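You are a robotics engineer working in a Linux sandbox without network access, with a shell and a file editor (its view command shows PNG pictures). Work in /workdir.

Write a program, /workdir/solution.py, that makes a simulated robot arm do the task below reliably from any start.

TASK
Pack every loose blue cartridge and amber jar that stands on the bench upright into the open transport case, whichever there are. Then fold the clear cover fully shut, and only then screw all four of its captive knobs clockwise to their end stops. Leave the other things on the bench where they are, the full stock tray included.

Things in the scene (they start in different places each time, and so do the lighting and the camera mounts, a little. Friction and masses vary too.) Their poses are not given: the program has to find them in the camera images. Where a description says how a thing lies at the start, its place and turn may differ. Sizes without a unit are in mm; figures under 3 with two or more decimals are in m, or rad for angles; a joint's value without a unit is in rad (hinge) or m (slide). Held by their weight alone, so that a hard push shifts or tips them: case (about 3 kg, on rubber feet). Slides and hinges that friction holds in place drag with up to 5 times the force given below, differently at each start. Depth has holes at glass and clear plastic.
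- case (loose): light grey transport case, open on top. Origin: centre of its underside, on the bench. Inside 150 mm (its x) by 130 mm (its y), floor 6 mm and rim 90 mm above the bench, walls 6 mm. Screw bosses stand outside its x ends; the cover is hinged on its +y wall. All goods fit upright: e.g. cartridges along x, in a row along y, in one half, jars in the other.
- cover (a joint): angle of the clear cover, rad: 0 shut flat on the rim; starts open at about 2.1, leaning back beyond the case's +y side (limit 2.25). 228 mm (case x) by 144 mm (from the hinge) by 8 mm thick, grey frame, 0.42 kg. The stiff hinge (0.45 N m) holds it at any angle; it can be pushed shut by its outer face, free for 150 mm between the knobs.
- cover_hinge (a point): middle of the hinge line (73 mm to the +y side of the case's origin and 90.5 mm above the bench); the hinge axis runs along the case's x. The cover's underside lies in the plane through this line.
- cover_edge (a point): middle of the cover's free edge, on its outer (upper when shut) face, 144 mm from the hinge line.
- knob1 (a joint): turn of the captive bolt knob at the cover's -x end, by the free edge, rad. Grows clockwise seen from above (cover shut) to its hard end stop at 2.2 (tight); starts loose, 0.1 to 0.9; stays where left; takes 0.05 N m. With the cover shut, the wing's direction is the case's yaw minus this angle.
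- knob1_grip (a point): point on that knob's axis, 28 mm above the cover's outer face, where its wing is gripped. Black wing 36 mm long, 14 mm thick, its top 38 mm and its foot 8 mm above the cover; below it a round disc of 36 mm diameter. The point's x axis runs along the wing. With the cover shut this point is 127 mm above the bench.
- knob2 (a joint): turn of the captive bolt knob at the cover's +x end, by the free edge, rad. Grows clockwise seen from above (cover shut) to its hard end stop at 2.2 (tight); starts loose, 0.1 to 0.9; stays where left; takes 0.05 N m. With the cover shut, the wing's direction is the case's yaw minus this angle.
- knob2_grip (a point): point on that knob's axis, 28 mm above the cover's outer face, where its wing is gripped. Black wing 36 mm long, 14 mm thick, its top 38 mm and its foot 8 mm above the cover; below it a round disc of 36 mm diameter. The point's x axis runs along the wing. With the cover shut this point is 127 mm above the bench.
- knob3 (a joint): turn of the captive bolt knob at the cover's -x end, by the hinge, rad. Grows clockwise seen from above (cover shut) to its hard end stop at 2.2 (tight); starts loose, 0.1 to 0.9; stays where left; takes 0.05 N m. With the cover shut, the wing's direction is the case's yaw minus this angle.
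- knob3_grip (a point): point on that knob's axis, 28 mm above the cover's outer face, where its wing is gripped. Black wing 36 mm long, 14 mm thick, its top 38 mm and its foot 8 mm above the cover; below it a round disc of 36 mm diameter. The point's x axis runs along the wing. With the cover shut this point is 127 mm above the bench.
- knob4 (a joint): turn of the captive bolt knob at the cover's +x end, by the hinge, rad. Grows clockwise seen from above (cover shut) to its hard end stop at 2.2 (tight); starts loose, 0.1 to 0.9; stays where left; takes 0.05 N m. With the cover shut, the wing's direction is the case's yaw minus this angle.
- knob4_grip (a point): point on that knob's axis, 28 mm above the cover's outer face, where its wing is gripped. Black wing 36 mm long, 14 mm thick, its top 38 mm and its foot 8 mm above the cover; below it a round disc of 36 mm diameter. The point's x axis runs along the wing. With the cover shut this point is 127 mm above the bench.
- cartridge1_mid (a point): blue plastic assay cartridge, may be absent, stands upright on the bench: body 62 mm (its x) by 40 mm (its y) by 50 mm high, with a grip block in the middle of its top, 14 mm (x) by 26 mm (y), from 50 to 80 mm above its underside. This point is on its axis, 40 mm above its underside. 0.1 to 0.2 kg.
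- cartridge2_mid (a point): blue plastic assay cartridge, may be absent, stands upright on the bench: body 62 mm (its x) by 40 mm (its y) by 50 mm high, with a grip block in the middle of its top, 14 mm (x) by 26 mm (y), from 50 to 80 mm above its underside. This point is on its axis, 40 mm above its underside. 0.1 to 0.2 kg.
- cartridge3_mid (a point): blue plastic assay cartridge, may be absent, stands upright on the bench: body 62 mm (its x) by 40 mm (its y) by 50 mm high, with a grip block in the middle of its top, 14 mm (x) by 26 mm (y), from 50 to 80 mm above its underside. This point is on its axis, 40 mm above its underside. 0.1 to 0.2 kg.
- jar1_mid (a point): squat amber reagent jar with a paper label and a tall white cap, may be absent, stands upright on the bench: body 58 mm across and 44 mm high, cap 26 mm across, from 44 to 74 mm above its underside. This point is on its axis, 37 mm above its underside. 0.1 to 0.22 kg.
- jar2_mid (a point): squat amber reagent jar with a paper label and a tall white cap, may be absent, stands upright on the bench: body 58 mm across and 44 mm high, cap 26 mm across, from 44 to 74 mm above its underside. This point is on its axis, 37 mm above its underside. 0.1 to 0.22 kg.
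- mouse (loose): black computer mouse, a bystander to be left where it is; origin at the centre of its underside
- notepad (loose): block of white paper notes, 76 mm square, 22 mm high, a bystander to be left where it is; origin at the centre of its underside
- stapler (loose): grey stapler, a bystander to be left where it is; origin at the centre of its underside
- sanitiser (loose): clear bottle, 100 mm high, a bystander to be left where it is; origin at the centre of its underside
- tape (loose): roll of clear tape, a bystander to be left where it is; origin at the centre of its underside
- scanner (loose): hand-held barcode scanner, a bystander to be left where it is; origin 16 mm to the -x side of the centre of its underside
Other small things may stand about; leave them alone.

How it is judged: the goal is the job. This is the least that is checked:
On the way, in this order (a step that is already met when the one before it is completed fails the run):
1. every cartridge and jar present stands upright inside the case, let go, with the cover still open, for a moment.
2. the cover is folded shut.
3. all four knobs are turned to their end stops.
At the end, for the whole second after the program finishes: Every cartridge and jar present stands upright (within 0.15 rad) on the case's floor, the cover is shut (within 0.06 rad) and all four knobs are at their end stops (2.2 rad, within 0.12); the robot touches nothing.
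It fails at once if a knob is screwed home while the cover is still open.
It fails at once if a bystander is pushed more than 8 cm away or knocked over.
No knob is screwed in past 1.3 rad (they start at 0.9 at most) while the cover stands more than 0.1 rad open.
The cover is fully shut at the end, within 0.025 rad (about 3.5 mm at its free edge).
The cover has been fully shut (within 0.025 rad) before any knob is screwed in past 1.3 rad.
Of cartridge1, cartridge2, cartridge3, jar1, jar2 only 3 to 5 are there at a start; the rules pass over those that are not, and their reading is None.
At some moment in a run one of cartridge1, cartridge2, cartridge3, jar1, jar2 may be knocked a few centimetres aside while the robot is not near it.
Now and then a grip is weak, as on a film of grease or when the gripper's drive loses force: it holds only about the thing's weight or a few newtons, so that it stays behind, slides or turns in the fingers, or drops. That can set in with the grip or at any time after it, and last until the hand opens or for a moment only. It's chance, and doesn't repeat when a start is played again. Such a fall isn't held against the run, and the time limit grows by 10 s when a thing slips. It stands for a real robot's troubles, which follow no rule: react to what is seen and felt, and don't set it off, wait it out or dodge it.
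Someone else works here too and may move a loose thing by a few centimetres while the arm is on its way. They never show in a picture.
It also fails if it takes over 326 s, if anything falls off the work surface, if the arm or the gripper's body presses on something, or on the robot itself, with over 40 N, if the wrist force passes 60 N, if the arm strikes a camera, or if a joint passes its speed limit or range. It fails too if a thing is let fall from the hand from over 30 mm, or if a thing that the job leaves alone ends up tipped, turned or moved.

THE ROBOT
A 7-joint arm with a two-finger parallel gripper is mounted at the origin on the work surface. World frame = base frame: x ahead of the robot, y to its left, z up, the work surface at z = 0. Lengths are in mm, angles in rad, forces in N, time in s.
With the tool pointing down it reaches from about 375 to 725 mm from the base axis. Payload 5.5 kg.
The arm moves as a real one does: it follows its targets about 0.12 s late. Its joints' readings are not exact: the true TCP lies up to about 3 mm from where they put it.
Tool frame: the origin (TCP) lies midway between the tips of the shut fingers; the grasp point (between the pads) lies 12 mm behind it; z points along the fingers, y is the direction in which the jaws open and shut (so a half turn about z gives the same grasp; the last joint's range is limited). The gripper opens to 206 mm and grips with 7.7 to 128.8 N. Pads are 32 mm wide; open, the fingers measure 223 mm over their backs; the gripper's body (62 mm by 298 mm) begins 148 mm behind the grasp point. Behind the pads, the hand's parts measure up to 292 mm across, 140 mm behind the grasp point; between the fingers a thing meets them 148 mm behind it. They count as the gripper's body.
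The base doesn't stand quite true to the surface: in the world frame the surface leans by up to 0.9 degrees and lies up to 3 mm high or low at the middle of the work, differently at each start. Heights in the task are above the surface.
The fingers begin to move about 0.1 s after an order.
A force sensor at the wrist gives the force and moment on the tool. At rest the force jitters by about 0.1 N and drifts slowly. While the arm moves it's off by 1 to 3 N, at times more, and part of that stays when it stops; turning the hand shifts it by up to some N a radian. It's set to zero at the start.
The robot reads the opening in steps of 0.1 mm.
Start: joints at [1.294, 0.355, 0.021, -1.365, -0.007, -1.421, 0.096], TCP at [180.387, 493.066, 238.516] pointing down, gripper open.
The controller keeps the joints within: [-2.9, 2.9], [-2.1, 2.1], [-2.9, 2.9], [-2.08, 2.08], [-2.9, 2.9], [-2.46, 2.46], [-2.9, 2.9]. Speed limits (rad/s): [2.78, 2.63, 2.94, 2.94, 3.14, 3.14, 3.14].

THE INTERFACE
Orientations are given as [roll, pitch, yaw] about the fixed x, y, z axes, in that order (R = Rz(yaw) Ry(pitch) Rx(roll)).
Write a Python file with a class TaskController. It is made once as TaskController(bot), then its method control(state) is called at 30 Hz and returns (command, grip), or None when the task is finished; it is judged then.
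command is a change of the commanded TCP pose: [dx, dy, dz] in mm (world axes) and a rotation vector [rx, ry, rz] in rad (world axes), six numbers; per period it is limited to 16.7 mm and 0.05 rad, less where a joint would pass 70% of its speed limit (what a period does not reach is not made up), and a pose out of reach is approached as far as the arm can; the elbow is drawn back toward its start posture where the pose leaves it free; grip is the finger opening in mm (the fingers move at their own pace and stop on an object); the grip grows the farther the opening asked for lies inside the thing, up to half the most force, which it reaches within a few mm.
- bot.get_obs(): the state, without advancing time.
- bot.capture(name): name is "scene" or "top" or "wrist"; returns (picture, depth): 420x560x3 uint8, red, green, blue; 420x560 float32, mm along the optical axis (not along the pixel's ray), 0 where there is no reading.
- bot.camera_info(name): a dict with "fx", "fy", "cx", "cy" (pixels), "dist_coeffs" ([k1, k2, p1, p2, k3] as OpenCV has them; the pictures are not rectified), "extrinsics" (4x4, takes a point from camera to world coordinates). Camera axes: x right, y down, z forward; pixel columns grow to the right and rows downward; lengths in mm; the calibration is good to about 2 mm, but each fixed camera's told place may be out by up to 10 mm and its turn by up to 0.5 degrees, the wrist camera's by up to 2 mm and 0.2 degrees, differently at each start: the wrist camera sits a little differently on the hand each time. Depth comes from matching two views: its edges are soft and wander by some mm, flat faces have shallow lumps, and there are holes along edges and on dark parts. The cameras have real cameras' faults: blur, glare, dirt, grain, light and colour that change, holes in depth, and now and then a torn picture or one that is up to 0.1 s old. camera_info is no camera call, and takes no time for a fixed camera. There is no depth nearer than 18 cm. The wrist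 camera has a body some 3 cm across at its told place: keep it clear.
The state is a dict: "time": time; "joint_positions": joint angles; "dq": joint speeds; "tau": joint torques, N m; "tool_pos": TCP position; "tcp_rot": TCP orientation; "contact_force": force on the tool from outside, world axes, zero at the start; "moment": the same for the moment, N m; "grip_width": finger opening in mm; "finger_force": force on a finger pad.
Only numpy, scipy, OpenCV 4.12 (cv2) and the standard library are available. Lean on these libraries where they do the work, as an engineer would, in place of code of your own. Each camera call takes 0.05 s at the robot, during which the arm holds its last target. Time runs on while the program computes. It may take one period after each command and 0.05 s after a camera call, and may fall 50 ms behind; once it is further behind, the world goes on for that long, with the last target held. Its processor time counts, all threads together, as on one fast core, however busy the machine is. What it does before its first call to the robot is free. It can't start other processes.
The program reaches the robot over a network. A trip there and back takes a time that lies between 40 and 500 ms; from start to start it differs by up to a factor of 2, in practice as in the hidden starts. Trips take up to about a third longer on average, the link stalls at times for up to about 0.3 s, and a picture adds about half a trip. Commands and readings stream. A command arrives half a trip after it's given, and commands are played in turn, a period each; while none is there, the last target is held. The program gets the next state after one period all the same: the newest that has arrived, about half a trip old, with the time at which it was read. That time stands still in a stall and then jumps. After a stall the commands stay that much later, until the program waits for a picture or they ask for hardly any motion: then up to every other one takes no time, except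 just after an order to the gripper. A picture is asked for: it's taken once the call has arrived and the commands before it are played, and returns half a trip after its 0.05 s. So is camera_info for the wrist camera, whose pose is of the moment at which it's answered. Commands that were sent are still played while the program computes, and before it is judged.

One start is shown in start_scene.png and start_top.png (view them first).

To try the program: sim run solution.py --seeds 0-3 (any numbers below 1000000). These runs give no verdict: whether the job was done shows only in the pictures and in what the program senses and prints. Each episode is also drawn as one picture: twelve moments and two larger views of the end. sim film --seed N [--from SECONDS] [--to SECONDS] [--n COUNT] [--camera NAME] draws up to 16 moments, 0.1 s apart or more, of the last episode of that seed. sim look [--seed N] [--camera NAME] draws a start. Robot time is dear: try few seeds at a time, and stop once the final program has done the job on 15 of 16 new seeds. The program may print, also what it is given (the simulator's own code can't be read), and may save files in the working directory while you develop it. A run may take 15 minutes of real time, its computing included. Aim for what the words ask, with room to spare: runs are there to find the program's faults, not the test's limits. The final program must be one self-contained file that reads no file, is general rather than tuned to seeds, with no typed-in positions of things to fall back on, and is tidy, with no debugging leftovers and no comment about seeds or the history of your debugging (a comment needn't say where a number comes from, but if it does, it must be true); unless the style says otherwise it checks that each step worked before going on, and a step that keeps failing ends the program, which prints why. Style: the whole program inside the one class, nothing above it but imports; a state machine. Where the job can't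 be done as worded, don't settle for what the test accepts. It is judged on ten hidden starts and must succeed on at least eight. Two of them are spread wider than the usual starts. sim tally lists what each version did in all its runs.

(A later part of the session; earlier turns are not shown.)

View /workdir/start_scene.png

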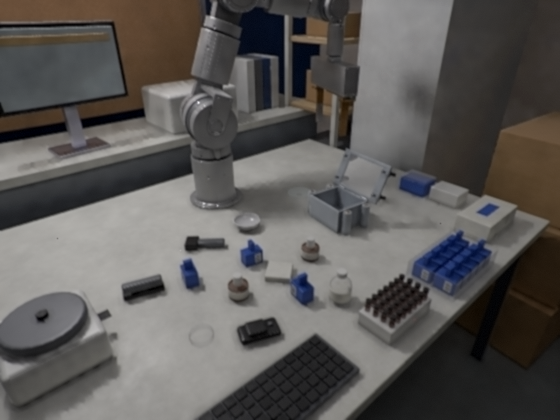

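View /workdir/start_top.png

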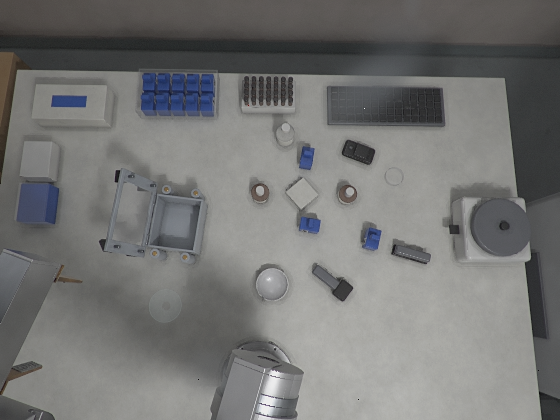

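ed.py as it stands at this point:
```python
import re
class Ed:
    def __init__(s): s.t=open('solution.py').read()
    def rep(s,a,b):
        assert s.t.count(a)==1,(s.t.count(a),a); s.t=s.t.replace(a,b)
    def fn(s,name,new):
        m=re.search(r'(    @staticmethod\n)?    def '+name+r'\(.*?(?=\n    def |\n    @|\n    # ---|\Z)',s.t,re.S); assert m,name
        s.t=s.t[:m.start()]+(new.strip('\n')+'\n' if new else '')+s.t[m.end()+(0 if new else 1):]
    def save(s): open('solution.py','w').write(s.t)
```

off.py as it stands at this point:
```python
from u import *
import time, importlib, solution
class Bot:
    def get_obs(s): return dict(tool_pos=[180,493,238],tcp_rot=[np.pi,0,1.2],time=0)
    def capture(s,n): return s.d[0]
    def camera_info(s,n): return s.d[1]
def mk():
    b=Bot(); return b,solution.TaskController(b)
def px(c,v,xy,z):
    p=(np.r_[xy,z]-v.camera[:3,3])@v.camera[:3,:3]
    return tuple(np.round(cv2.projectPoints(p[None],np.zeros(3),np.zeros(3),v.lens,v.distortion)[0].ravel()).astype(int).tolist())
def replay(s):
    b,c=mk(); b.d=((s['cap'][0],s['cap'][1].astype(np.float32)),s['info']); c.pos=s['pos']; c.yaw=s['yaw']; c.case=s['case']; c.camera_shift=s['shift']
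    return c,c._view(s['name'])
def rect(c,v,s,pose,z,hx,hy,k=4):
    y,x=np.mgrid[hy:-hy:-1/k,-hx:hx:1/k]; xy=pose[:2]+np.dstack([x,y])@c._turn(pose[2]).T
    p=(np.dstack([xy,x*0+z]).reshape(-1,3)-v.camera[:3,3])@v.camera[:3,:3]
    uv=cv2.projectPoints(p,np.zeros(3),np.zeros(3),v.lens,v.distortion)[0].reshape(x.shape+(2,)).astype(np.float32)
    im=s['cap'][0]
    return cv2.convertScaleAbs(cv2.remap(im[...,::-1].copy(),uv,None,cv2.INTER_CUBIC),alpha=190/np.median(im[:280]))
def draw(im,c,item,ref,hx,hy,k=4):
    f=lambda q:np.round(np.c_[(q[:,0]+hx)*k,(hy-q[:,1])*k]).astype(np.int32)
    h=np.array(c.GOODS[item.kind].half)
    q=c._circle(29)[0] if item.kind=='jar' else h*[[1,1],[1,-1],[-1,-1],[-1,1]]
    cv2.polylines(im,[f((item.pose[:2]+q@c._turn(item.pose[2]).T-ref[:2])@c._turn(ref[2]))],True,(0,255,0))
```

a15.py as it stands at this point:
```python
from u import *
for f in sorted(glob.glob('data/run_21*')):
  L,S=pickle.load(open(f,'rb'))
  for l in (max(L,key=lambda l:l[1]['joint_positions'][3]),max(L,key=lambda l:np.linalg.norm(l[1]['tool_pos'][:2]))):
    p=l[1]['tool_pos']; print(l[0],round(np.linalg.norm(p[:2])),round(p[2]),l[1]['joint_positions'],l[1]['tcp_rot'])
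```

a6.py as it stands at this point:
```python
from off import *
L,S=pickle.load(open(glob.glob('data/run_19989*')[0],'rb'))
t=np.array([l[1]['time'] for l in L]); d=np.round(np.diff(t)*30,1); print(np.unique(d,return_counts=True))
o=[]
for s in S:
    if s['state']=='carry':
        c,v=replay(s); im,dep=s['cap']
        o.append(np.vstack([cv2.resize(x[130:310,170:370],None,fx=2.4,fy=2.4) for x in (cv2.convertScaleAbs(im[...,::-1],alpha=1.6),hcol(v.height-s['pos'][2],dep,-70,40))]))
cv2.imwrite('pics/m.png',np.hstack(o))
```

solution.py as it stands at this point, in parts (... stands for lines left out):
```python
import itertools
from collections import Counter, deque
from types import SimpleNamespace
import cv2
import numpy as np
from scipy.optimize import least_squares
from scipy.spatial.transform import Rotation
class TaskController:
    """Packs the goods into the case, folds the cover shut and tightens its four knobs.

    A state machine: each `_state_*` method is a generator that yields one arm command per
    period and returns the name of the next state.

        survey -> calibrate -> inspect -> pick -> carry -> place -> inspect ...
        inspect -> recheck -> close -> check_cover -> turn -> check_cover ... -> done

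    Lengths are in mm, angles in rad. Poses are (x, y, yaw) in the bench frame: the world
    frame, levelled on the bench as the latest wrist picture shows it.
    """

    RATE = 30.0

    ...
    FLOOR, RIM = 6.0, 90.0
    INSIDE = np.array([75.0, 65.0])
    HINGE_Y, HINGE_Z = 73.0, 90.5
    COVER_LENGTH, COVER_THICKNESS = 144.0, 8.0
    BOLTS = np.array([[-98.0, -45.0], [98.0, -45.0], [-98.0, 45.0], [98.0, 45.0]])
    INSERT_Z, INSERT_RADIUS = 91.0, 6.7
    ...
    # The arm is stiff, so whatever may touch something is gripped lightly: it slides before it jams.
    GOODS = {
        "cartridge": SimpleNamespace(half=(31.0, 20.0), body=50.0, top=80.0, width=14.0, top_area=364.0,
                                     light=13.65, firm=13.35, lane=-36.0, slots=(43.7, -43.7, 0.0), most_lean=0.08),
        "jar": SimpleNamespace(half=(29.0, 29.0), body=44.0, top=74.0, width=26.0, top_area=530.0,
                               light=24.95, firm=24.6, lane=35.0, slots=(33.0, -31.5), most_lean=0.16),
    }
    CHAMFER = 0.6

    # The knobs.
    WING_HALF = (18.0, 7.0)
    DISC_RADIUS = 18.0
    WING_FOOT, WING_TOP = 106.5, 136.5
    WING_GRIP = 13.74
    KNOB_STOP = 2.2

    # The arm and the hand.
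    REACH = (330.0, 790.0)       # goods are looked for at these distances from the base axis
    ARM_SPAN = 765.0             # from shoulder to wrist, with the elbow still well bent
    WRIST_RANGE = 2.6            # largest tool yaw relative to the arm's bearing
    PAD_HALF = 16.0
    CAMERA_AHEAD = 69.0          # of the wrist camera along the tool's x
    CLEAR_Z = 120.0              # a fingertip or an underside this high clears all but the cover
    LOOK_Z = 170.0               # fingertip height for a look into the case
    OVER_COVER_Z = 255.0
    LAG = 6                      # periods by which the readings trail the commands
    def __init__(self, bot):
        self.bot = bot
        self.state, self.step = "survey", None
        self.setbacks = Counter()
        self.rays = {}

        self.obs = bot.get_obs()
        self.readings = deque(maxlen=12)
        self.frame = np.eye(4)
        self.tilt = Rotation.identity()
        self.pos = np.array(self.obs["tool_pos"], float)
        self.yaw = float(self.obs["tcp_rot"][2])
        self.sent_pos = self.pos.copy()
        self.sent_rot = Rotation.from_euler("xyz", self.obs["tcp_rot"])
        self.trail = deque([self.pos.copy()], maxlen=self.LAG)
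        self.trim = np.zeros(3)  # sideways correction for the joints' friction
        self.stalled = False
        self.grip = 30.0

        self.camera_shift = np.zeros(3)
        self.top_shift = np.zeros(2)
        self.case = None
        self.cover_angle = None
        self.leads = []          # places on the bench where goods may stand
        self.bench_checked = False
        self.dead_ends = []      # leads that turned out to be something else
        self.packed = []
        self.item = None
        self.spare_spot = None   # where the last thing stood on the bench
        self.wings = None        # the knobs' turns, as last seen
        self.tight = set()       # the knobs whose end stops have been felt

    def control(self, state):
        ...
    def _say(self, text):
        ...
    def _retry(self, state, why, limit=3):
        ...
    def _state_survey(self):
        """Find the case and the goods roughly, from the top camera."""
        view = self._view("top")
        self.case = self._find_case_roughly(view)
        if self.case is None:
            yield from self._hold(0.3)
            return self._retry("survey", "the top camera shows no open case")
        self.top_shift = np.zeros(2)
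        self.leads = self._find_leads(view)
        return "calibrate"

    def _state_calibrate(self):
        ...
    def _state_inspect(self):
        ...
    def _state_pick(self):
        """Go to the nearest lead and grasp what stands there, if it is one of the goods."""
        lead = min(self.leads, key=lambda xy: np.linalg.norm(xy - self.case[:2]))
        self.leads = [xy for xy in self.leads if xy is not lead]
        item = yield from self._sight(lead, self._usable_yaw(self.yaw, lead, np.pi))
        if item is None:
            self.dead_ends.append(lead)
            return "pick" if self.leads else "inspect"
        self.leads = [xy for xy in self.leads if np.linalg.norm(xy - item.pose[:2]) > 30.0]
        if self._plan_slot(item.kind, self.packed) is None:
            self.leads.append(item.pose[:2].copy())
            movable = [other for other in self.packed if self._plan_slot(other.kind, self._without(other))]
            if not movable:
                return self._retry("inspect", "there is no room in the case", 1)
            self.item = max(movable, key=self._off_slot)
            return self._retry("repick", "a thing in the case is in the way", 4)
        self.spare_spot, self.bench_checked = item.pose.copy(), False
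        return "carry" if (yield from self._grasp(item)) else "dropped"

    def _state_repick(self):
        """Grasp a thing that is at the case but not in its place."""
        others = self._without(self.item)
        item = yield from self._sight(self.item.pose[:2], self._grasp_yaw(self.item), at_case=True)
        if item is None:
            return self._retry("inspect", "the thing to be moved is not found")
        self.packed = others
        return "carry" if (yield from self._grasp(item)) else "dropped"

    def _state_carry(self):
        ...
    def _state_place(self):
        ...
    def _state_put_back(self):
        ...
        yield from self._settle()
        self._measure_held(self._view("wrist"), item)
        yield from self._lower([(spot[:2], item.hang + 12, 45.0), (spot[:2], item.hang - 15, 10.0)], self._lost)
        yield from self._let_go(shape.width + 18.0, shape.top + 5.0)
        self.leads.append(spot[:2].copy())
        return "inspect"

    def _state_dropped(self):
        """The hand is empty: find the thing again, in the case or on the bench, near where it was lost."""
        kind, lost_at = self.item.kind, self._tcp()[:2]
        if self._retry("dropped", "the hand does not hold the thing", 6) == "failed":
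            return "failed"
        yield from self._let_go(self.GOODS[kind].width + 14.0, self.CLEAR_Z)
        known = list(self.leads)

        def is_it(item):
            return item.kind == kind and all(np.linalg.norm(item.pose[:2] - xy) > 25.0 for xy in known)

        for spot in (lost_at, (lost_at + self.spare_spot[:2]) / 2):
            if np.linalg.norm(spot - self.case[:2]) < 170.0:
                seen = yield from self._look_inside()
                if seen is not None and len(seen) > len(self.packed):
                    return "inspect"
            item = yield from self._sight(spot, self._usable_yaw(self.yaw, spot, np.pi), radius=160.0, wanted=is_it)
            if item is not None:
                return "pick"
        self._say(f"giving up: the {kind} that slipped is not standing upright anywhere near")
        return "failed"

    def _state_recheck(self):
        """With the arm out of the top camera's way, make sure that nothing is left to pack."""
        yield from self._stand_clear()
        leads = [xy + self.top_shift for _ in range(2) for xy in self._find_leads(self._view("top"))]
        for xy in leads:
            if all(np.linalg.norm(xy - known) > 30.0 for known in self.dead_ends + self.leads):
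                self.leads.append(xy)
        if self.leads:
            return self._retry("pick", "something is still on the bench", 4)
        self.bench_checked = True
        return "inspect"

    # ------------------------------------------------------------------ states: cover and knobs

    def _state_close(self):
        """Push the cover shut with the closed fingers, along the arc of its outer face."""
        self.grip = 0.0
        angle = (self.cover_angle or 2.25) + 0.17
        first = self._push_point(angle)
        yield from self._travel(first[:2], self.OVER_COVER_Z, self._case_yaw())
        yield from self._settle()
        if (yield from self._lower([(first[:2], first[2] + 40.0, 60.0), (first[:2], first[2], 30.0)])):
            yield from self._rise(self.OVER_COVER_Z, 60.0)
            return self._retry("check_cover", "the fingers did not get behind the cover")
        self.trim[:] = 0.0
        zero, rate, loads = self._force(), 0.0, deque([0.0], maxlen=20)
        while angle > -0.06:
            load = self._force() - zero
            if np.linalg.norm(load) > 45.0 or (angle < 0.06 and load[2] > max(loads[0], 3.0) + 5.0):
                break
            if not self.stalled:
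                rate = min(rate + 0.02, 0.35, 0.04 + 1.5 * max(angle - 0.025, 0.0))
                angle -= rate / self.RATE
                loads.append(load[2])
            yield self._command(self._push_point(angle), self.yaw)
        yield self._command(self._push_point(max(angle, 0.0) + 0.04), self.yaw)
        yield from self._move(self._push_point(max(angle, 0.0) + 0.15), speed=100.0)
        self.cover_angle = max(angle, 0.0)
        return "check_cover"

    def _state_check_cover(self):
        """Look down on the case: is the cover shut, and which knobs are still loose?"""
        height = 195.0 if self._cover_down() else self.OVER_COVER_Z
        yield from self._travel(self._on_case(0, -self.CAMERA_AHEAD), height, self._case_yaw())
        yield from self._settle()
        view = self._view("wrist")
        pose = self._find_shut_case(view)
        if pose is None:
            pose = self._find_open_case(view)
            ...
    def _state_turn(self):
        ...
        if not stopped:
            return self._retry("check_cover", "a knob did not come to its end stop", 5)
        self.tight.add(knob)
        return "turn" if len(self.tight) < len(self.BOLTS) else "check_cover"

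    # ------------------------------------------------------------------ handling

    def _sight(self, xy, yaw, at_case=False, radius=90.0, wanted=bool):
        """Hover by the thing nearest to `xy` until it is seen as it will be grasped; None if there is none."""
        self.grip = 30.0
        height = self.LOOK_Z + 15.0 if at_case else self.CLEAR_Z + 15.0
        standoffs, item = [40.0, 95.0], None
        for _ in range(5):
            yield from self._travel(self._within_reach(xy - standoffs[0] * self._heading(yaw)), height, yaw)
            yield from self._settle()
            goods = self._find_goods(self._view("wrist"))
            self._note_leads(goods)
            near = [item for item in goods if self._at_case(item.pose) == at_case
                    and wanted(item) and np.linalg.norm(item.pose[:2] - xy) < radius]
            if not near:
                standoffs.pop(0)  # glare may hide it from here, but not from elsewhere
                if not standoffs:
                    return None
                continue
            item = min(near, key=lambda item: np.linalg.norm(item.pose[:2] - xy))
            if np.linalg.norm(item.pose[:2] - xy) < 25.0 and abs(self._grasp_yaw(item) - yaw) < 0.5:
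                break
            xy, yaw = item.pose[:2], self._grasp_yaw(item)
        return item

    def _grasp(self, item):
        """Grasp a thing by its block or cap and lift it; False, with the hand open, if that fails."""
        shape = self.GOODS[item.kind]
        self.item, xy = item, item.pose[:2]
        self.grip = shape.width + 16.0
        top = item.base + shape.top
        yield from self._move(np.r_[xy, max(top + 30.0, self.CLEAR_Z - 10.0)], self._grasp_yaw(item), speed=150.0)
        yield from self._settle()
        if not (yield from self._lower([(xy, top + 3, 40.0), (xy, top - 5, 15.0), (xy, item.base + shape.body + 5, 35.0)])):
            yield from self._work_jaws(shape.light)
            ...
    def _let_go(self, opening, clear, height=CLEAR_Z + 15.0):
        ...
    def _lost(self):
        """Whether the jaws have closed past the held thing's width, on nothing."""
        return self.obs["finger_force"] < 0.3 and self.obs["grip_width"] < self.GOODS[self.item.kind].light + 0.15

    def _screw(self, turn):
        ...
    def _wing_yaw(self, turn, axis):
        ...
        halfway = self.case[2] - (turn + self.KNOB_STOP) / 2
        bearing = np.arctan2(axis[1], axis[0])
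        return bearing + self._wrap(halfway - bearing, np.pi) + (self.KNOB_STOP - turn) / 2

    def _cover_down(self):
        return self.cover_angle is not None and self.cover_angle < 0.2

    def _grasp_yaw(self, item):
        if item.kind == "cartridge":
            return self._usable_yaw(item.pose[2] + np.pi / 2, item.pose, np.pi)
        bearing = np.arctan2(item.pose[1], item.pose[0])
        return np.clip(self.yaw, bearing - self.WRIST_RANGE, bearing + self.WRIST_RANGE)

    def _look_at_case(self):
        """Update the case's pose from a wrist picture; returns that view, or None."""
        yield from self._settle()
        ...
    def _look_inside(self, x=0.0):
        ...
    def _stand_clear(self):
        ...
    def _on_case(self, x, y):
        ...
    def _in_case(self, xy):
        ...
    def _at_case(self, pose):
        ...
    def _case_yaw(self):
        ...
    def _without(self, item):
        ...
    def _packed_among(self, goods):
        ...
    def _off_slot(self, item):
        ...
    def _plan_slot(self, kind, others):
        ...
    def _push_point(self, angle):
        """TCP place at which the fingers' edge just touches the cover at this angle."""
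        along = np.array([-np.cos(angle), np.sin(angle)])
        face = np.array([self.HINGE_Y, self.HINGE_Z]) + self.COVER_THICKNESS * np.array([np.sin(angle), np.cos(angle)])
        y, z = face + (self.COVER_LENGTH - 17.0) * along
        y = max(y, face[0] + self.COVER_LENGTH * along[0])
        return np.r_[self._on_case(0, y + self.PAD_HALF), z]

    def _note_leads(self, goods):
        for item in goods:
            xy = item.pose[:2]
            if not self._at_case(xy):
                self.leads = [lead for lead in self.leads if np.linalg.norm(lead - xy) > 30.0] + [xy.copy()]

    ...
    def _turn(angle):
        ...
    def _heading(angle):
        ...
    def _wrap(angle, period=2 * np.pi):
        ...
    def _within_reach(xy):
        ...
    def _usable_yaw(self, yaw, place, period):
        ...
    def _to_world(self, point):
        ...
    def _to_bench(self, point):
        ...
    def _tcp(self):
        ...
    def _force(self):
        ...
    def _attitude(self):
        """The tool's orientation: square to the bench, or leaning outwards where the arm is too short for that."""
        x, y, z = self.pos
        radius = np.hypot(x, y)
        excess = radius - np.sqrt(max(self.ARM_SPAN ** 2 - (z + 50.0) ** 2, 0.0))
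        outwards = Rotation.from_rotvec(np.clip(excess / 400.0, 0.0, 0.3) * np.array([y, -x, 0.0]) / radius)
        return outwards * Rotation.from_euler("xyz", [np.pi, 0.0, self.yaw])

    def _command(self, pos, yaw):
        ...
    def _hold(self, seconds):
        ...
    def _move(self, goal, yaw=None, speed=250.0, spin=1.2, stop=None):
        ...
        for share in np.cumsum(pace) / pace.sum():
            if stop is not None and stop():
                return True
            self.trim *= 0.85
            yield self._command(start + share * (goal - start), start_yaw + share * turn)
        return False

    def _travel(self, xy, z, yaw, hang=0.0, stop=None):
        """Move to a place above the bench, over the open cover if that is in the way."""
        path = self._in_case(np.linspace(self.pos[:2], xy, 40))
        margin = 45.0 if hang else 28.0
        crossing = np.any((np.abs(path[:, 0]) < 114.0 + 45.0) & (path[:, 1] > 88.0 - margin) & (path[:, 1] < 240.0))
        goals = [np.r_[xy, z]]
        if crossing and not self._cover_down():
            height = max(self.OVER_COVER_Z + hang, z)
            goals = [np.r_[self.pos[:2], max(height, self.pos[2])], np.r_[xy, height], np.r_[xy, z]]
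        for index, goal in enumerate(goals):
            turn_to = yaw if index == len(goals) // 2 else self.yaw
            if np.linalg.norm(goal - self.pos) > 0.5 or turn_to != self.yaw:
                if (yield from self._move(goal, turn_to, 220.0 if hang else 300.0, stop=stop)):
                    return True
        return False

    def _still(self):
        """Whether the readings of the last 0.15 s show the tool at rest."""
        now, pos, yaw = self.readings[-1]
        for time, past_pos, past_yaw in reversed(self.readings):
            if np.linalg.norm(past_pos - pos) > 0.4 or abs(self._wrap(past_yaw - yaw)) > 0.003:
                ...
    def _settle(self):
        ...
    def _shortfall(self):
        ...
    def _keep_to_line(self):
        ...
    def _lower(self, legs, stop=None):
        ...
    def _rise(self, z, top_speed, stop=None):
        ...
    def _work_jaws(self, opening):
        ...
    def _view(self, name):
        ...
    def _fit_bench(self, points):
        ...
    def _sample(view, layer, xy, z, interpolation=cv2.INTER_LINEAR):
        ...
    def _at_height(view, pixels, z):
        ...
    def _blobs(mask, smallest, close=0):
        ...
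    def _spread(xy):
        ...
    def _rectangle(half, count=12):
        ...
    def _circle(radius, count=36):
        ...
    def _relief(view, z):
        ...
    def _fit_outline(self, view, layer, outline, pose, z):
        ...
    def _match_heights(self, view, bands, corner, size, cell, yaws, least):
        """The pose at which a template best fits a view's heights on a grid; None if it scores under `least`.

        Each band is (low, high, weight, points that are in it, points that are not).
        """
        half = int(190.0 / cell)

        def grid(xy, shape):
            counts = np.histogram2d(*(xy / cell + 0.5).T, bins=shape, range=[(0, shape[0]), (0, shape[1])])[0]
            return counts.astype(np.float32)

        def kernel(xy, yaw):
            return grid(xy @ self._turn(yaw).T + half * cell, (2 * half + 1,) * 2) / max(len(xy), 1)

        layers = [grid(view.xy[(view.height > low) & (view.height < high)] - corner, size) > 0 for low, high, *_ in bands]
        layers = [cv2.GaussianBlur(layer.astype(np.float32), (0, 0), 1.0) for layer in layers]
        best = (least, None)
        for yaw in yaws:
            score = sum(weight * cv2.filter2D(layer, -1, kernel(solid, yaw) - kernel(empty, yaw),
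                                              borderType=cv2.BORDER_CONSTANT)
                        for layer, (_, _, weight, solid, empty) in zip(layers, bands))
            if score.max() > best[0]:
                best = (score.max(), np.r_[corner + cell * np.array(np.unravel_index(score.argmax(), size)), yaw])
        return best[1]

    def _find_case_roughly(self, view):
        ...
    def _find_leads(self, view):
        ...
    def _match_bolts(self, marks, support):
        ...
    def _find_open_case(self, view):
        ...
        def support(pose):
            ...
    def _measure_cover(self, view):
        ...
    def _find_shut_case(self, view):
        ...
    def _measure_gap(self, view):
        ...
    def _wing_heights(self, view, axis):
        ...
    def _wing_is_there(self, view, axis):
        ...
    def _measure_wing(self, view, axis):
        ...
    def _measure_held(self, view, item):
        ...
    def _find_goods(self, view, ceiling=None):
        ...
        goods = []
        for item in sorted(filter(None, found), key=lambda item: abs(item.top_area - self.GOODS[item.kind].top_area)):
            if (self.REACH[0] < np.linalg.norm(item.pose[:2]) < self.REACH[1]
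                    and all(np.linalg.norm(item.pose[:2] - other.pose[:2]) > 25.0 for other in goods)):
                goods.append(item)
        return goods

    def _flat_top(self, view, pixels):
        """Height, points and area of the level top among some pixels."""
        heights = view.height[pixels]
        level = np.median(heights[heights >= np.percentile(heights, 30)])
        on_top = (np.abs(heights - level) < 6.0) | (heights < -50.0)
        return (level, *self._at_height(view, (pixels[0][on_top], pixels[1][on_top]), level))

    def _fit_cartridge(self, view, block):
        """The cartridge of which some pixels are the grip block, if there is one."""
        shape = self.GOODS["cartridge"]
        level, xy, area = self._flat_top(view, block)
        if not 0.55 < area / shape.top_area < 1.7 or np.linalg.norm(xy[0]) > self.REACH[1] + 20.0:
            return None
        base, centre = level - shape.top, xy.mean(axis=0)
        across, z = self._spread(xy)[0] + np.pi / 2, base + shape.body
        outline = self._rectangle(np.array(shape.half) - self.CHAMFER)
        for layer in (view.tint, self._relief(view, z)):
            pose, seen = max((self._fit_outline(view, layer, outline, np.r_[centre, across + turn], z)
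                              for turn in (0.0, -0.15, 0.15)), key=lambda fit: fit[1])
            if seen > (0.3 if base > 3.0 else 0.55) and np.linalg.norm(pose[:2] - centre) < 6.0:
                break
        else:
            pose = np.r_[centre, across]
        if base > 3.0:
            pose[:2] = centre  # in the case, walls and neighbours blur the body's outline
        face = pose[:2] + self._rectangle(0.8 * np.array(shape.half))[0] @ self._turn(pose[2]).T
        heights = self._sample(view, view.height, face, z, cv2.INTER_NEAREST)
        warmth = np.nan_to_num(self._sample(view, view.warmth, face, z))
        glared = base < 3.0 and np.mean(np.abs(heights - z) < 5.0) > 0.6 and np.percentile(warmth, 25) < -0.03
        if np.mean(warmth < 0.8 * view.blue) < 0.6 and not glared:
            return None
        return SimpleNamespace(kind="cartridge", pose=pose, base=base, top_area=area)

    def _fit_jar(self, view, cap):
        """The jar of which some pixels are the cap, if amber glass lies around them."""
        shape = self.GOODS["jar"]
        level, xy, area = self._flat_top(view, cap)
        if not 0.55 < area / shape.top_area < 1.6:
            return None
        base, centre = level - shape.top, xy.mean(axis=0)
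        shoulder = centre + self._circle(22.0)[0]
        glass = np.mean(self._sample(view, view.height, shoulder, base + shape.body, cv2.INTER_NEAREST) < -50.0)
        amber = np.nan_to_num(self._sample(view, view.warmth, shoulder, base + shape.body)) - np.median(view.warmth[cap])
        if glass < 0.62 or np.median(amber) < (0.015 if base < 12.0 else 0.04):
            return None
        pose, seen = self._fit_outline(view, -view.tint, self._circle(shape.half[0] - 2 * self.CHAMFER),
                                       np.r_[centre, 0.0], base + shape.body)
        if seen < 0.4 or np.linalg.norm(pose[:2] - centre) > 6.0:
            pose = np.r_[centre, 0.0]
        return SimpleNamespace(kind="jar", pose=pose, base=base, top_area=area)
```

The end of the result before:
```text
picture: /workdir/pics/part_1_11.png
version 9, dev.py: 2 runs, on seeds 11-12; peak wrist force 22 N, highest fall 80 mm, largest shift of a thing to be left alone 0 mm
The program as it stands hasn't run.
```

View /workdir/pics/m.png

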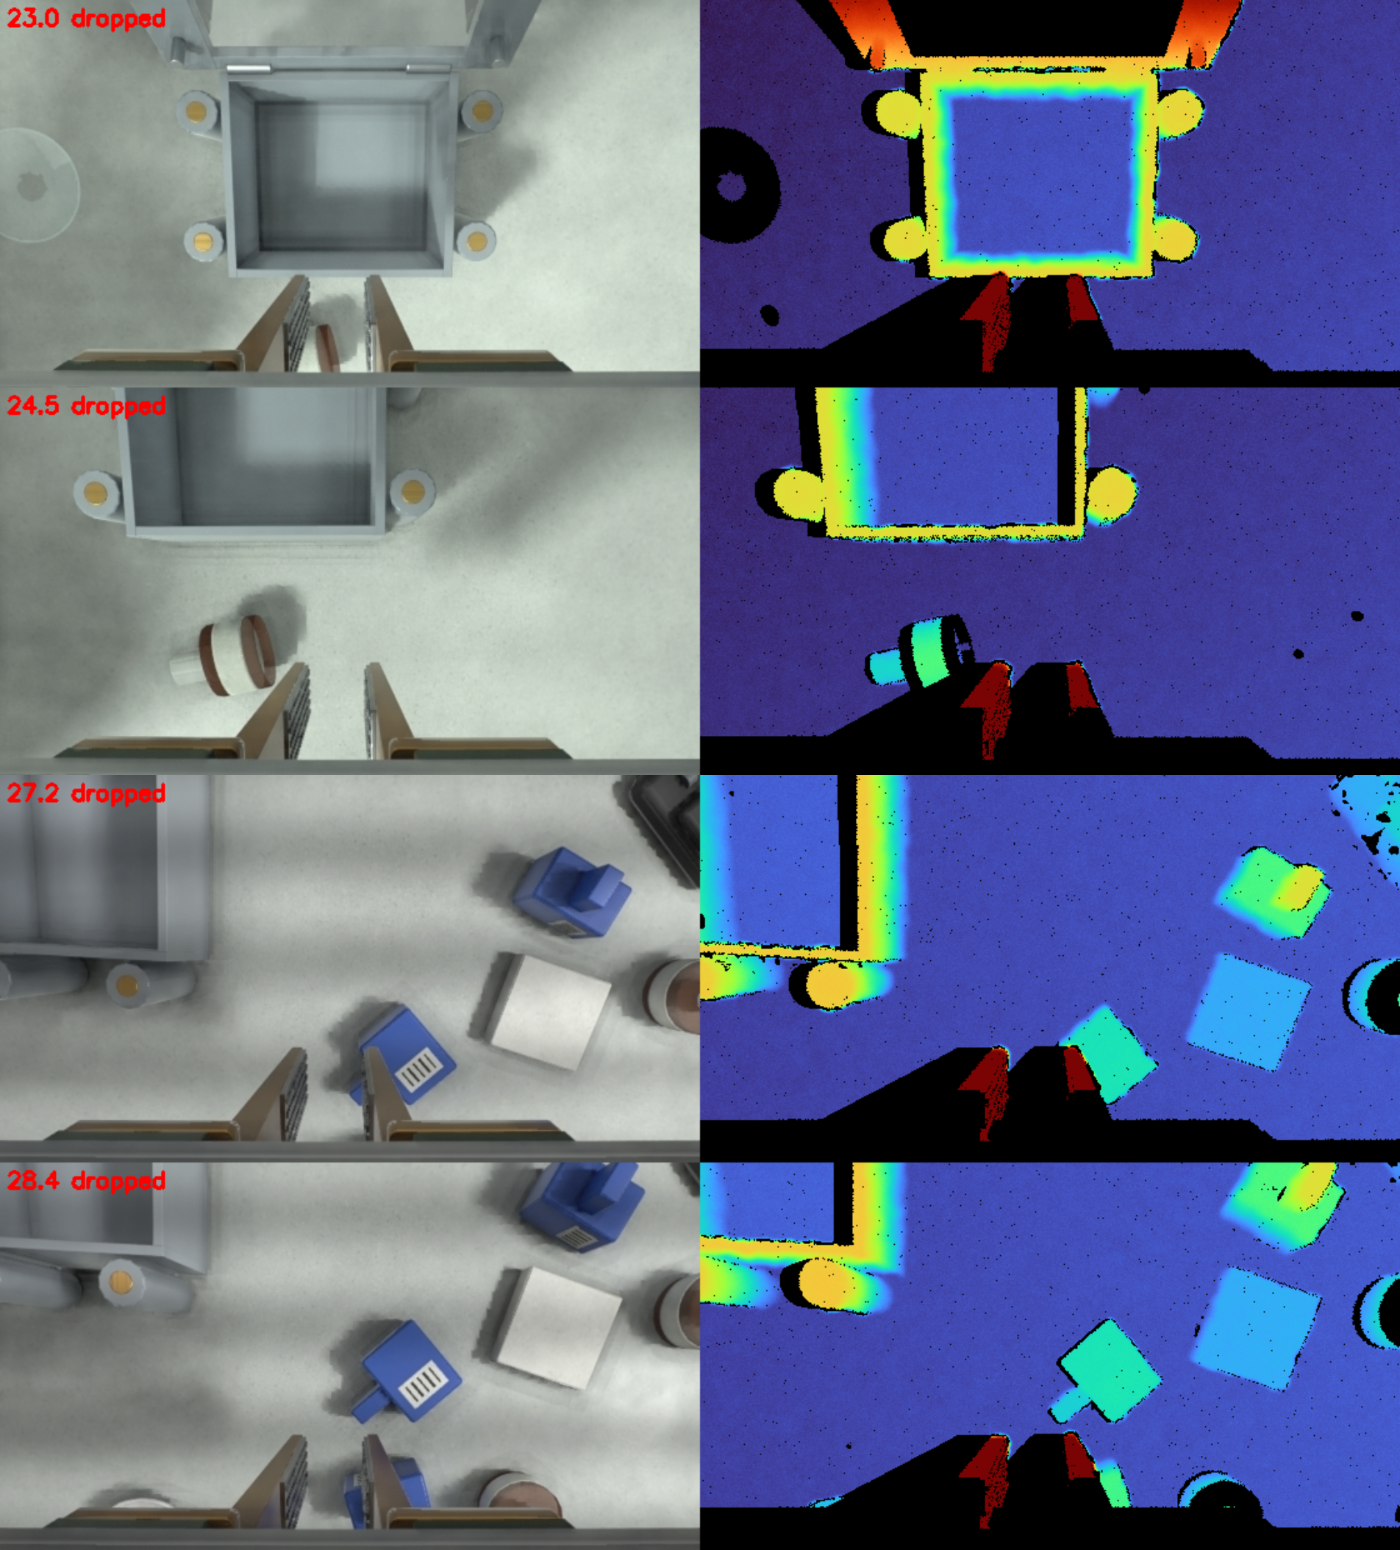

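```bash
cd /workdir; cat > e8.py <<'E'
from ed import Ed
e=Ed()
e.rep('''    CHAMFER = 0.6
''','''    CHAMFER = 0.6

    # The ways the goods can lie after a fall, with x from the body's middle towards the neck (block or
    # cap). back, neck: half sizes and heights of the two tops; axis: height of the neck's middle.
    LYING = (
        SimpleNamespace(kind="cartridge", back=(25.0, 31.0, 40.0), neck=(15.0, 7.0, 33.0), axis=20.0, width=14.0),
        SimpleNamespace(kind="cartridge", back=(25.0, 20.0, 62.0), neck=(15.0, 13.0, 38.0), axis=31.0, width=26.0),
        SimpleNamespace(kind="jar", back=(12.0, 16.0, 56.0), neck=(15.0, 10.0, 40.0), axis=29.0, width=25.4),
    )
    RIGHTING_PITCH = 1.22        # turned this far, a lying thing drops onto its underside when let go
''')
e.rep('''        inspect -> recheck -> close -> check_cover -> turn -> check_cover ... -> done
''','''        inspect -> recheck -> inspect -> close -> check_cover -> turn ... -> check_cover -> done

    Recovery: repick (a thing is out of place in the case), put_back (it sits badly in the
    hand), dropped and search (it slipped), right (it lies on its side).
''')
e.rep('''        self.sent_pos = self.pos.copy()
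''','''        self.pitch = 0.0
        self.sent_pos = self.pos.copy()
''')
e.rep('''        self.bench_checked = False
        self.dead''','''        self.clutter = None      # (x, y, height) of all that stood on the bench at the survey
        self.bench_checked = False
        self.dead''')
e.rep('''        self.wings = None ''','''        self.lost_at = None
        self.wings = None ''')
e.rep('''        self.leads = self._find_leads(view)
''','''        self.leads = self._find_leads(view)
        height = cv2.medianBlur(view.height, 3)[::2, ::2]
        self.clutter = np.c_[view.xy[::2, ::2][height > 14.0], height[height > 14.0]]
''')
e.rep('''        self.leads = [xy for xy in self.leads if np.linalg.norm(xy - item.pose[:2]) > 30.0]
''','''        self.leads = [xy for xy in self.leads if np.linalg.norm(xy - item.pose[:2]) > 30.0]
        if item.lying:
            self.item = item
            return self._retry("right", "a thing lies on its side")
''')
e.rep('''        if item is None:
            return self._retry("inspect", "the thing to be moved is not found")''','''        if item is None or item.lying:
            return self._retry("inspect", "the thing to be moved is not found")''')
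e.fn('_state_dropped','''
    def _state_dropped(self):
        """The hand is empty: note where, and get the fingers clear."""
        self.lost_at = self._tcp()[:2]
        yield from self._let_go(self.obs["grip_width"] + 14.0, self.RIM + 5.0)
        yield from self._move(self.pos, pitch=0.0)
        return self._retry("search", "the hand does not hold the thing", 6)

    def _state_search(self):
        """Find the thing that left the hand, in the case or on the bench."""
        kind, known = self.item.kind, list(self.leads)

        def is_it(item):
            return item.kind == kind and all(np.linalg.norm(item.pose[:2] - xy) > 25.0 for xy in known)

        if np.linalg.norm(self.lost_at - self.case[:2]) < 170.0:
            seen = yield from self._look_inside()
            if seen is not None and len(seen) > len(self.packed):
                return "inspect"
        yaw = self._usable_yaw(self.yaw, self.lost_at, np.pi)
        for step in (0.0, -150.0):
            item = yield from self._sight(self.lost_at + step * self._heading(yaw), yaw, radius=190.0, wanted=is_it)
            if item is not None and item.lying:
                self.item = item
                return self._retry("right", "a thing lies on its side")
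            if item is not None:
                return "pick"
        self._say(f"giving up: the {kind} that left the hand is nowhere to be grasped")
        return "failed"

    def _state_right(self):
        """Take a lying thing by its neck, tip it nearly upright over a free spot, and let it stand."""
        item, lying = self.item, self.item.lying
        reach = self.GOODS[item.kind].body + 22.0  # from the underside to the pads' middle
        neck = item.pose[:2] + (reach - self.GOODS[item.kind].body / 2) * self._heading(item.pose[2])
        spot = self._find_free_spot(neck)
        if spot is None:
            self._say("giving up: there is no room to stand the fallen thing up")
            return "failed"
        yaw = self._grasp_yaw(item)
        sense = np.sign(np.cos(yaw - item.pose[2]))
        self.grip = lying.width + 18.0
        yield from self._move(np.r_[neck, self.CLEAR_Z], yaw, speed=150.0)
        yield from self._settle()
        start = self.RIM + 5.0 if self._at_case(neck) else lying.back[2] + 8.0
        if (yield from self._lower([(neck, start, 45.0), (neck, item.base + lying.axis - 11.0, 16.0)])):
            return "dropped"
        yield from self._work_jaws(lying.width - 0.4)
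        yield from self._rise(self.pos[2] + 3.0, 20.0)
        self.grip = lying.width - 1.0
        yield from self._rise(self.RIM + 20.0, 70.0, self._lost)
        yaw = self._usable_yaw(spot[2] + (0.0 if sense > 0 else np.pi), spot, 2 * np.pi)
        if ((yield from self._move(np.r_[self.pos[:2], 165.0], speed=150.0, stop=self._lost))
                or (yield from self._travel(spot[:2], 165.0, yaw, 45.0, self._lost))
                or (yield from self._move(self.pos, pitch=-sense * self.RIGHTING_PITCH, stop=self._lost))):
            return "dropped"
        yield from self._settle()
        touch = reach * np.sin(self.RIGHTING_PITCH) + (lying.axis - 11.0) * np.cos(self.RIGHTING_PITCH)
        self.grip = lying.width - 0.6
        yield from self._lower([(spot[:2], touch + 8.0, 45.0), (spot[:2], touch - 15.0, 8.0)], self._lost)
        yield from self._let_go(lying.width + 24.0, 110.0, 150.0)
        yield from self._move(self.pos, pitch=0.0)
        self.lost_at, self.spare_spot = spot[:2], spot
        self.leads = [xy for xy in self.leads if np.linalg.norm(xy - item.pose[:2]) > 45.0]
        return "search"
''')
e.fn('_sight','''
    def _sight(self, xy, yaw, at_case=False, radius=90.0, wanted=bool):
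        """Hover by the thing nearest to `xy` until it is seen as it will be grasped; None if there is none."""
        self.grip = 30.0
        standoffs, item = [40.0, 95.0], None
        for _ in range(5):
            height = self.LOOK_Z + 15.0 if self._at_case(xy) else self.CLEAR_Z + 15.0
            standoff = 90.0 if item and item.lying else standoffs[0]
            yield from self._travel(self._within_reach(xy - standoff * self._heading(yaw)), height, yaw)
            yield from self._settle()
            view = self._view("wrist")
            goods = self._find_goods(view)
            self._note_leads(goods)
            near = [item for item in goods if self._at_case(item.pose) == at_case
                    and wanted(item) and np.linalg.norm(item.pose[:2] - xy) < radius]
            near = near or self._find_fallen(view, xy, radius)
            if not near:
                standoffs.pop(0)  # glare or the fingers may hide it from here, but not from elsewhere
                if not standoffs:
                    return None
                continue
            first, item = item is None, min(near, key=lambda item: np.linalg.norm(item.pose[:2] - xy))
            if (np.linalg.norm(item.pose[:2] - xy) < 25.0 and abs(self._grasp_yaw(item) - yaw) < 0.5
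                    and not (first and item.lying)):
                break
            xy, yaw = item.pose[:2], self._grasp_yaw(item)
        return item
''')
e.rep('''self.obs["grip_width"] < self.GOODS[self.item.kind].light + 0.15''','''self.obs["grip_width"] < self.grip + 0.15''')
e.rep('''    def _grasp_yaw(self, item):
''','''    def _grasp_yaw(self, item):
        if item.lying:
            return self._usable_yaw(item.pose[2], item.pose, np.pi)
''')
e.t=e.t.replace("base=base, top_area=area)","base=base, top_area=area, lying=None)")
e.rep('''    def _note_leads(self, goods):''','''    def _find_free_spot(self, near):
        """(x, y, direction of the neck) near a place, with room for a thing and for the tipped hand behind it."""
        ring = self._circle(35.0, 12)[0]
        outline = [(self._on_case(*xy), self.RIM) for xy in self._rectangle([114.0, 75.0])[0]]
        outline += [(self._on_case(x, y), 220.0) for x in range(-120, 121, 20) for y in (110.0, 170.0)]
        outline += [(xy, 80.0) for lead in self.leads for xy in lead + ring]
        points = np.r_[self.clutter + np.r_[self.top_shift, 0.0], [np.r_[xy, z] for xy, z in outline]]
        spots = [np.r_[radius * self._heading(bearing), bearing + turn] for radius in (440.0, 480.0, 520.0, 560.0, 600.0)
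                 for bearing in np.arange(-1.0, 0.8, 0.07) for turn in (1.57, -1.57, 1.25, -1.25)]
        for spot in sorted(spots, key=lambda spot: np.linalg.norm(spot[:2] - near)):
            ahead, aside = ((points[:, :2] - spot[:2]) @ self._turn(spot[2])).T
            behind, aside = -ahead, np.abs(aside)
            ceiling = np.select([(behind > -45.0) & (behind < 75.0) & (aside < 55.0),                   # the thing
                                 (behind > 215.0) & (behind < 315.0) & (aside < 55.0),                  # the camera
                                 (behind > 0.0) & (behind < 480.0) & (aside < np.where(behind > 125.0, 175.0, 55.0))],
                                [0.0, 55.0, 40.0 + 0.28 * behind], np.inf)
            if not np.any(points[:, 2] > ceiling):
                return spot
        return None

    def _note_leads(self, goods):''')
e.rep('''Rotation.from_euler("xyz", [np.pi, 0.0, self.yaw])''','''Rotation.from_euler("xyz", [np.pi, self.pitch, self.yaw])''')
e.fn('_move','''
    def _move(self, goal, yaw=None, speed=250.0, pitch=None, stop=None):
        """A straight move with soft ramps; True if `stop()` cut it short."""
        start, start_yaw, start_pitch = self.pos, self.yaw, self.pitch
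        turn = 0.0 if yaw is None else yaw - start_yaw
        tip = 0.0 if pitch is None else pitch - start_pitch
        length, angle = np.linalg.norm(goal - start), abs(turn) + 2.5 * abs(tip)
        cruise = max(length / speed, angle / 1.2, 1e-3)
        ramp = max(min(length / cruise / 600.0, np.sqrt(length / 600.0)),
                   min(angle / cruise / 4.0, np.sqrt(angle / 4.0)), 0.1)
        pace = np.convolve(np.ones(int(np.ceil(max(cruise, ramp) * self.RATE))),
                           np.hanning(int(ramp * self.RATE) + 4)[1:-1])
        for share in np.cumsum(pace) / pace.sum():
            if stop is not None and stop():
                return True
            self.trim *= 0.85
            self.pitch = start_pitch + share * tip
            yield self._command(start + share * (goal - start), start_yaw + share * turn)
        return False
''')
e.fn('_travel','''
    def _travel(self, xy, z, yaw, hang=0.0, stop=None):
        """Move to a place above the bench, keeping above the open cover wherever that is in the way."""
        x, y = self._in_case(np.linspace(self.pos[:2], xy, 40)).T
        at_cover = (np.abs(x) < 160.0) & (y > (43.0 if hang else 60.0)) & (y < 240.0)
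        goals = [(np.r_[xy, z], yaw)]
        if at_cover.any() and not self._cover_down():
            height = max(self.OVER_COVER_Z + hang, z)
            goals = [(np.r_[self.pos[:2], max(height, self.pos[2])], self.yaw), (np.r_[xy, height], yaw),
                     (np.r_[xy, height if at_cover[-1] else z], yaw)]
        for goal, goal_yaw in goals:
            if np.linalg.norm(goal - self.pos) > 0.5 or abs(goal_yaw - self.yaw) > 1e-3:
                if (yield from self._move(goal, goal_yaw, 220.0 if hang else 300.0, stop=stop)):
                    return True
        return False
''')
e.rep("        half = int(190.0 / cell)\n","        half = int(max(np.linalg.norm(np.r_[solid, empty], axis=1).max() for *_, solid, empty in bands) / cell) + 1\n")
e.rep('''    def _flat_top(self''','''    def _find_fallen(self, view, xy, radius):
        """The cartridges and jars that lie on their sides near `xy`: matched by their heights, checked by colour."""
        nearby = (np.linalg.norm(view.xy - xy, axis=2) < radius + 40.0) & (view.height < 70.0)
        if np.sum(nearby & (view.height > 25.0)) < 500:
            return []
        fallen = []
        for lying, base in itertools.product(self.LYING, (0.0, self.FLOOR) if self._at_case(xy) else (0.0,)):
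            to_neck = np.array([self.GOODS[lying.kind].body / 2 + 15.0, 0.0])
            back, neck = (self._rectangle(np.array(part[:2]) - 3.0, 6)[0] for part in (lying.back, lying.neck))
            around_back, around_neck = (self._rectangle(np.array(part[:2]) + 5.0, 6)[0] for part in (lying.back, lying.neck))
            bands = [(base + lying.back[2] - 4.0, base + lying.back[2] + 4.0, 0.5, back, around_back),
                     (base + lying.neck[2] - 4.0, base + lying.neck[2] + 4.0, 0.5, to_neck + neck, to_neck + around_neck)]
            pose = self._match_heights(view, bands, xy - radius, (int(radius),) * 2, 2.0, np.arange(0, 2 * np.pi, 0.1), 0.55)
            if pose is None or not self.REACH[0] < np.linalg.norm(pose[:2]) < self.REACH[1]:
                continue
            skin = self._rectangle([20.0, 14.0])[0]
            warmth = np.nan_to_num(self._sample(view, view.warmth, pose[:2] + skin @ self._turn(pose[2]).T, base + lying.back[2]))
            if np.percentile(warmth, 35) < -0.1 if lying.kind == "cartridge" else np.percentile(warmth, 80) > 0.05:
                fallen.append(SimpleNamespace(kind=lying.kind, pose=pose, base=base, lying=lying))
        return fallen

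    def _flat_top(self''')
e.save()
E
python3 e8.py; cat > a18.py <<'E'
from off import *
o=[]
for f in sorted(glob.glob('data/run_22*')):
  L,S=pickle.load(open(f,'rb')); print(f)
  for s in S:
    if s['state']=='survey':
        c0,v=replay(s); h=cv2.medianBlur(v.height,3)[::2,::2]; cl=np.c_[v.xy[::2,::2][h>14],h[h>14]]
    if s['state']!='dropped': continue
    c,v=replay(s); t=time.time(); F=c._find_fallen(v,s['pos'][:2]+60*c._heading(s['yaw']),190); print(s['t'],[(g.kind,g.pose,g.lying.axis) for g in F],round(time.time()-t,2))
    if F:
        c.clutter=cl; t=time.time(); print('   spot',c._find_free_spot(F[0].pose[:2]),round(time.time()-t,2))
        g=F[0]; im=rect(c,v,s,g.pose,g.lying.neck[2],70,45,3); y,x=np.mgrid[45:-45:-1,-70:70:1]; H=c._sample(v,v.height,g.pose[:2]+np.dstack([x,y])@c._turn(g.pose[2]).T,45.,0)
        if g.kind=='jar': print(H[45,40:130:4].round())
        cv2.line(im,(0,135),(420,135),(0,255,0)); cv2.line(im,(210,0),(210,270),(0,255,0)); o.append(im)
n=0
for f in sorted(glob.glob('data/run_21*')):
  L,S=pickle.load(open(f,'rb'))
  for s in S:
    if s['state']=='pick':
        c,v=replay(s); F=c._find_fallen(v,s['pos'][:2]+60*c._heading(s['yaw']),190); n+=1
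        if F: print('FALSE',f,s['t'],F)
print(n)
o+=[o[0]*0]*(-len(o)%4)
cv2.imwrite('pics/m.png',np.vstack([np.hstack(o[i:i+4]) for i in range(0,len(o),4)]))
E
python3 a18.py
```

View /workdir/pics/m.png

```text
data/run_22054_470_225.pkl
21.8417 [('jar', array([439.361,  11.069,   3.   ]), 29.0)] 1.06
   spot [439.45   21.991   1.62 ] 0.01
[  -0.    1.    2. -100. -100.   58.   58.   57.   59.   58.   57. -100. -100. -100.   42.   42.   42.   42.   40.   41. -100.   -0.   -0.]
23.1 [('jar', array([440.333,   9.635,   3.   ]), 29.0)] 0.82
   spot [439.45   21.991   1.62 ] 0.01
[  -0. -100. -100. -100. -100. -100.   59.   58.   56.   57.   58. -100. -100. -100.   41.   41.   42.   41.   41.   43. -100. -100.    1.]
24.5917 [('jar', array([440.262,   9.309,   3.   ]), 29.0)] 0.96
   spot [439.45   21.991   1.62 ] 0.01
[   0. -100. -100. -100. -100. -100.   59.   59.   58.   58.   59. -100. -100. -100.   41.   39.   42.   39.   43.   42. -100. -100.   -0.]
25.8167 [] 0.78
data/run_22062_575_70.pkl
27.45 [('cartridge', array([ 509.627, -112.365,    1.7  ]), 31.0)] 0.8
   spot [ 428.413 -100.31     1.02 ] 0.02
28.6333 [('cartridge', array([ 510.553, -112.809,    1.7  ]), 31.0)] 0.78
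   spot [ 428.413 -100.31     1.02 ] 0.02
30.2167 [('cartridge', array([ 510.479, -113.551,    1.7  ]), 31.0)] 0.81
   spot [ 428.413 -100.31     1.02 ] 0.02
31.4083 [('cartridge', array([ 509.406, -113.996,    1.7  ]), 31.0)] 1.26
   spot [ 428.413 -100.31     1.02 ] 0.03
data/run_22177_470_225.pkl
22.9833 [] 2.32
24.4917 [('jar', array([417.51 ,  78.288,   3.1  ]), 29.0)] 1.08
   spot [436.836  52.673   1.69 ] 0.01
[-100. -100.    8. -100. -100. -100.   59.   58.   57.   57.   58. -100. -100. -100.   40.   41.   42.   40.   41.   42. -100.   -1.   -0.]
25.5833 [('jar', array([418.471,  78.855,   3.1  ]), 29.0)] 1.16
   spot [436.836  52.673   1.69 ] 0.01
[-100.   -0.    1. -100. -100. -100.   57.   58.   57.   57.   57. -100. -100. -100.   41.   41.   41.   41.   41.   42. -100.   -1.    0.]
26.9417 [('jar', array([418.304,  77.966,   3.1  ]), 29.0)] 1.15
   spot [436.836  52.673   1.69 ] 0.01
[   0. -100. -100. -100. -100. -100.   58.   58.   59.   57.   58. -100. -100. -100.   41.   39.   40.   41.   41.   41. -100.   -3.   -0.]
28.7333 [] 1.16
data/run_22182_575_70.pkl
27.225 [] 1.17
28.375 [('cartridge', array([ 477.301, -207.57 ,    2.5  ]), 20.0)] 1.24
   spot [ 428.413 -100.31     1.02 ] 0.05
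29.8667 [] 1.23
31.5833 [('cartridge', array([ 475.847, -206.916,    2.5  ]), 20.0)] 1.28
   spot [ 428.413 -100.31     1.02 ] 0.05
28
```

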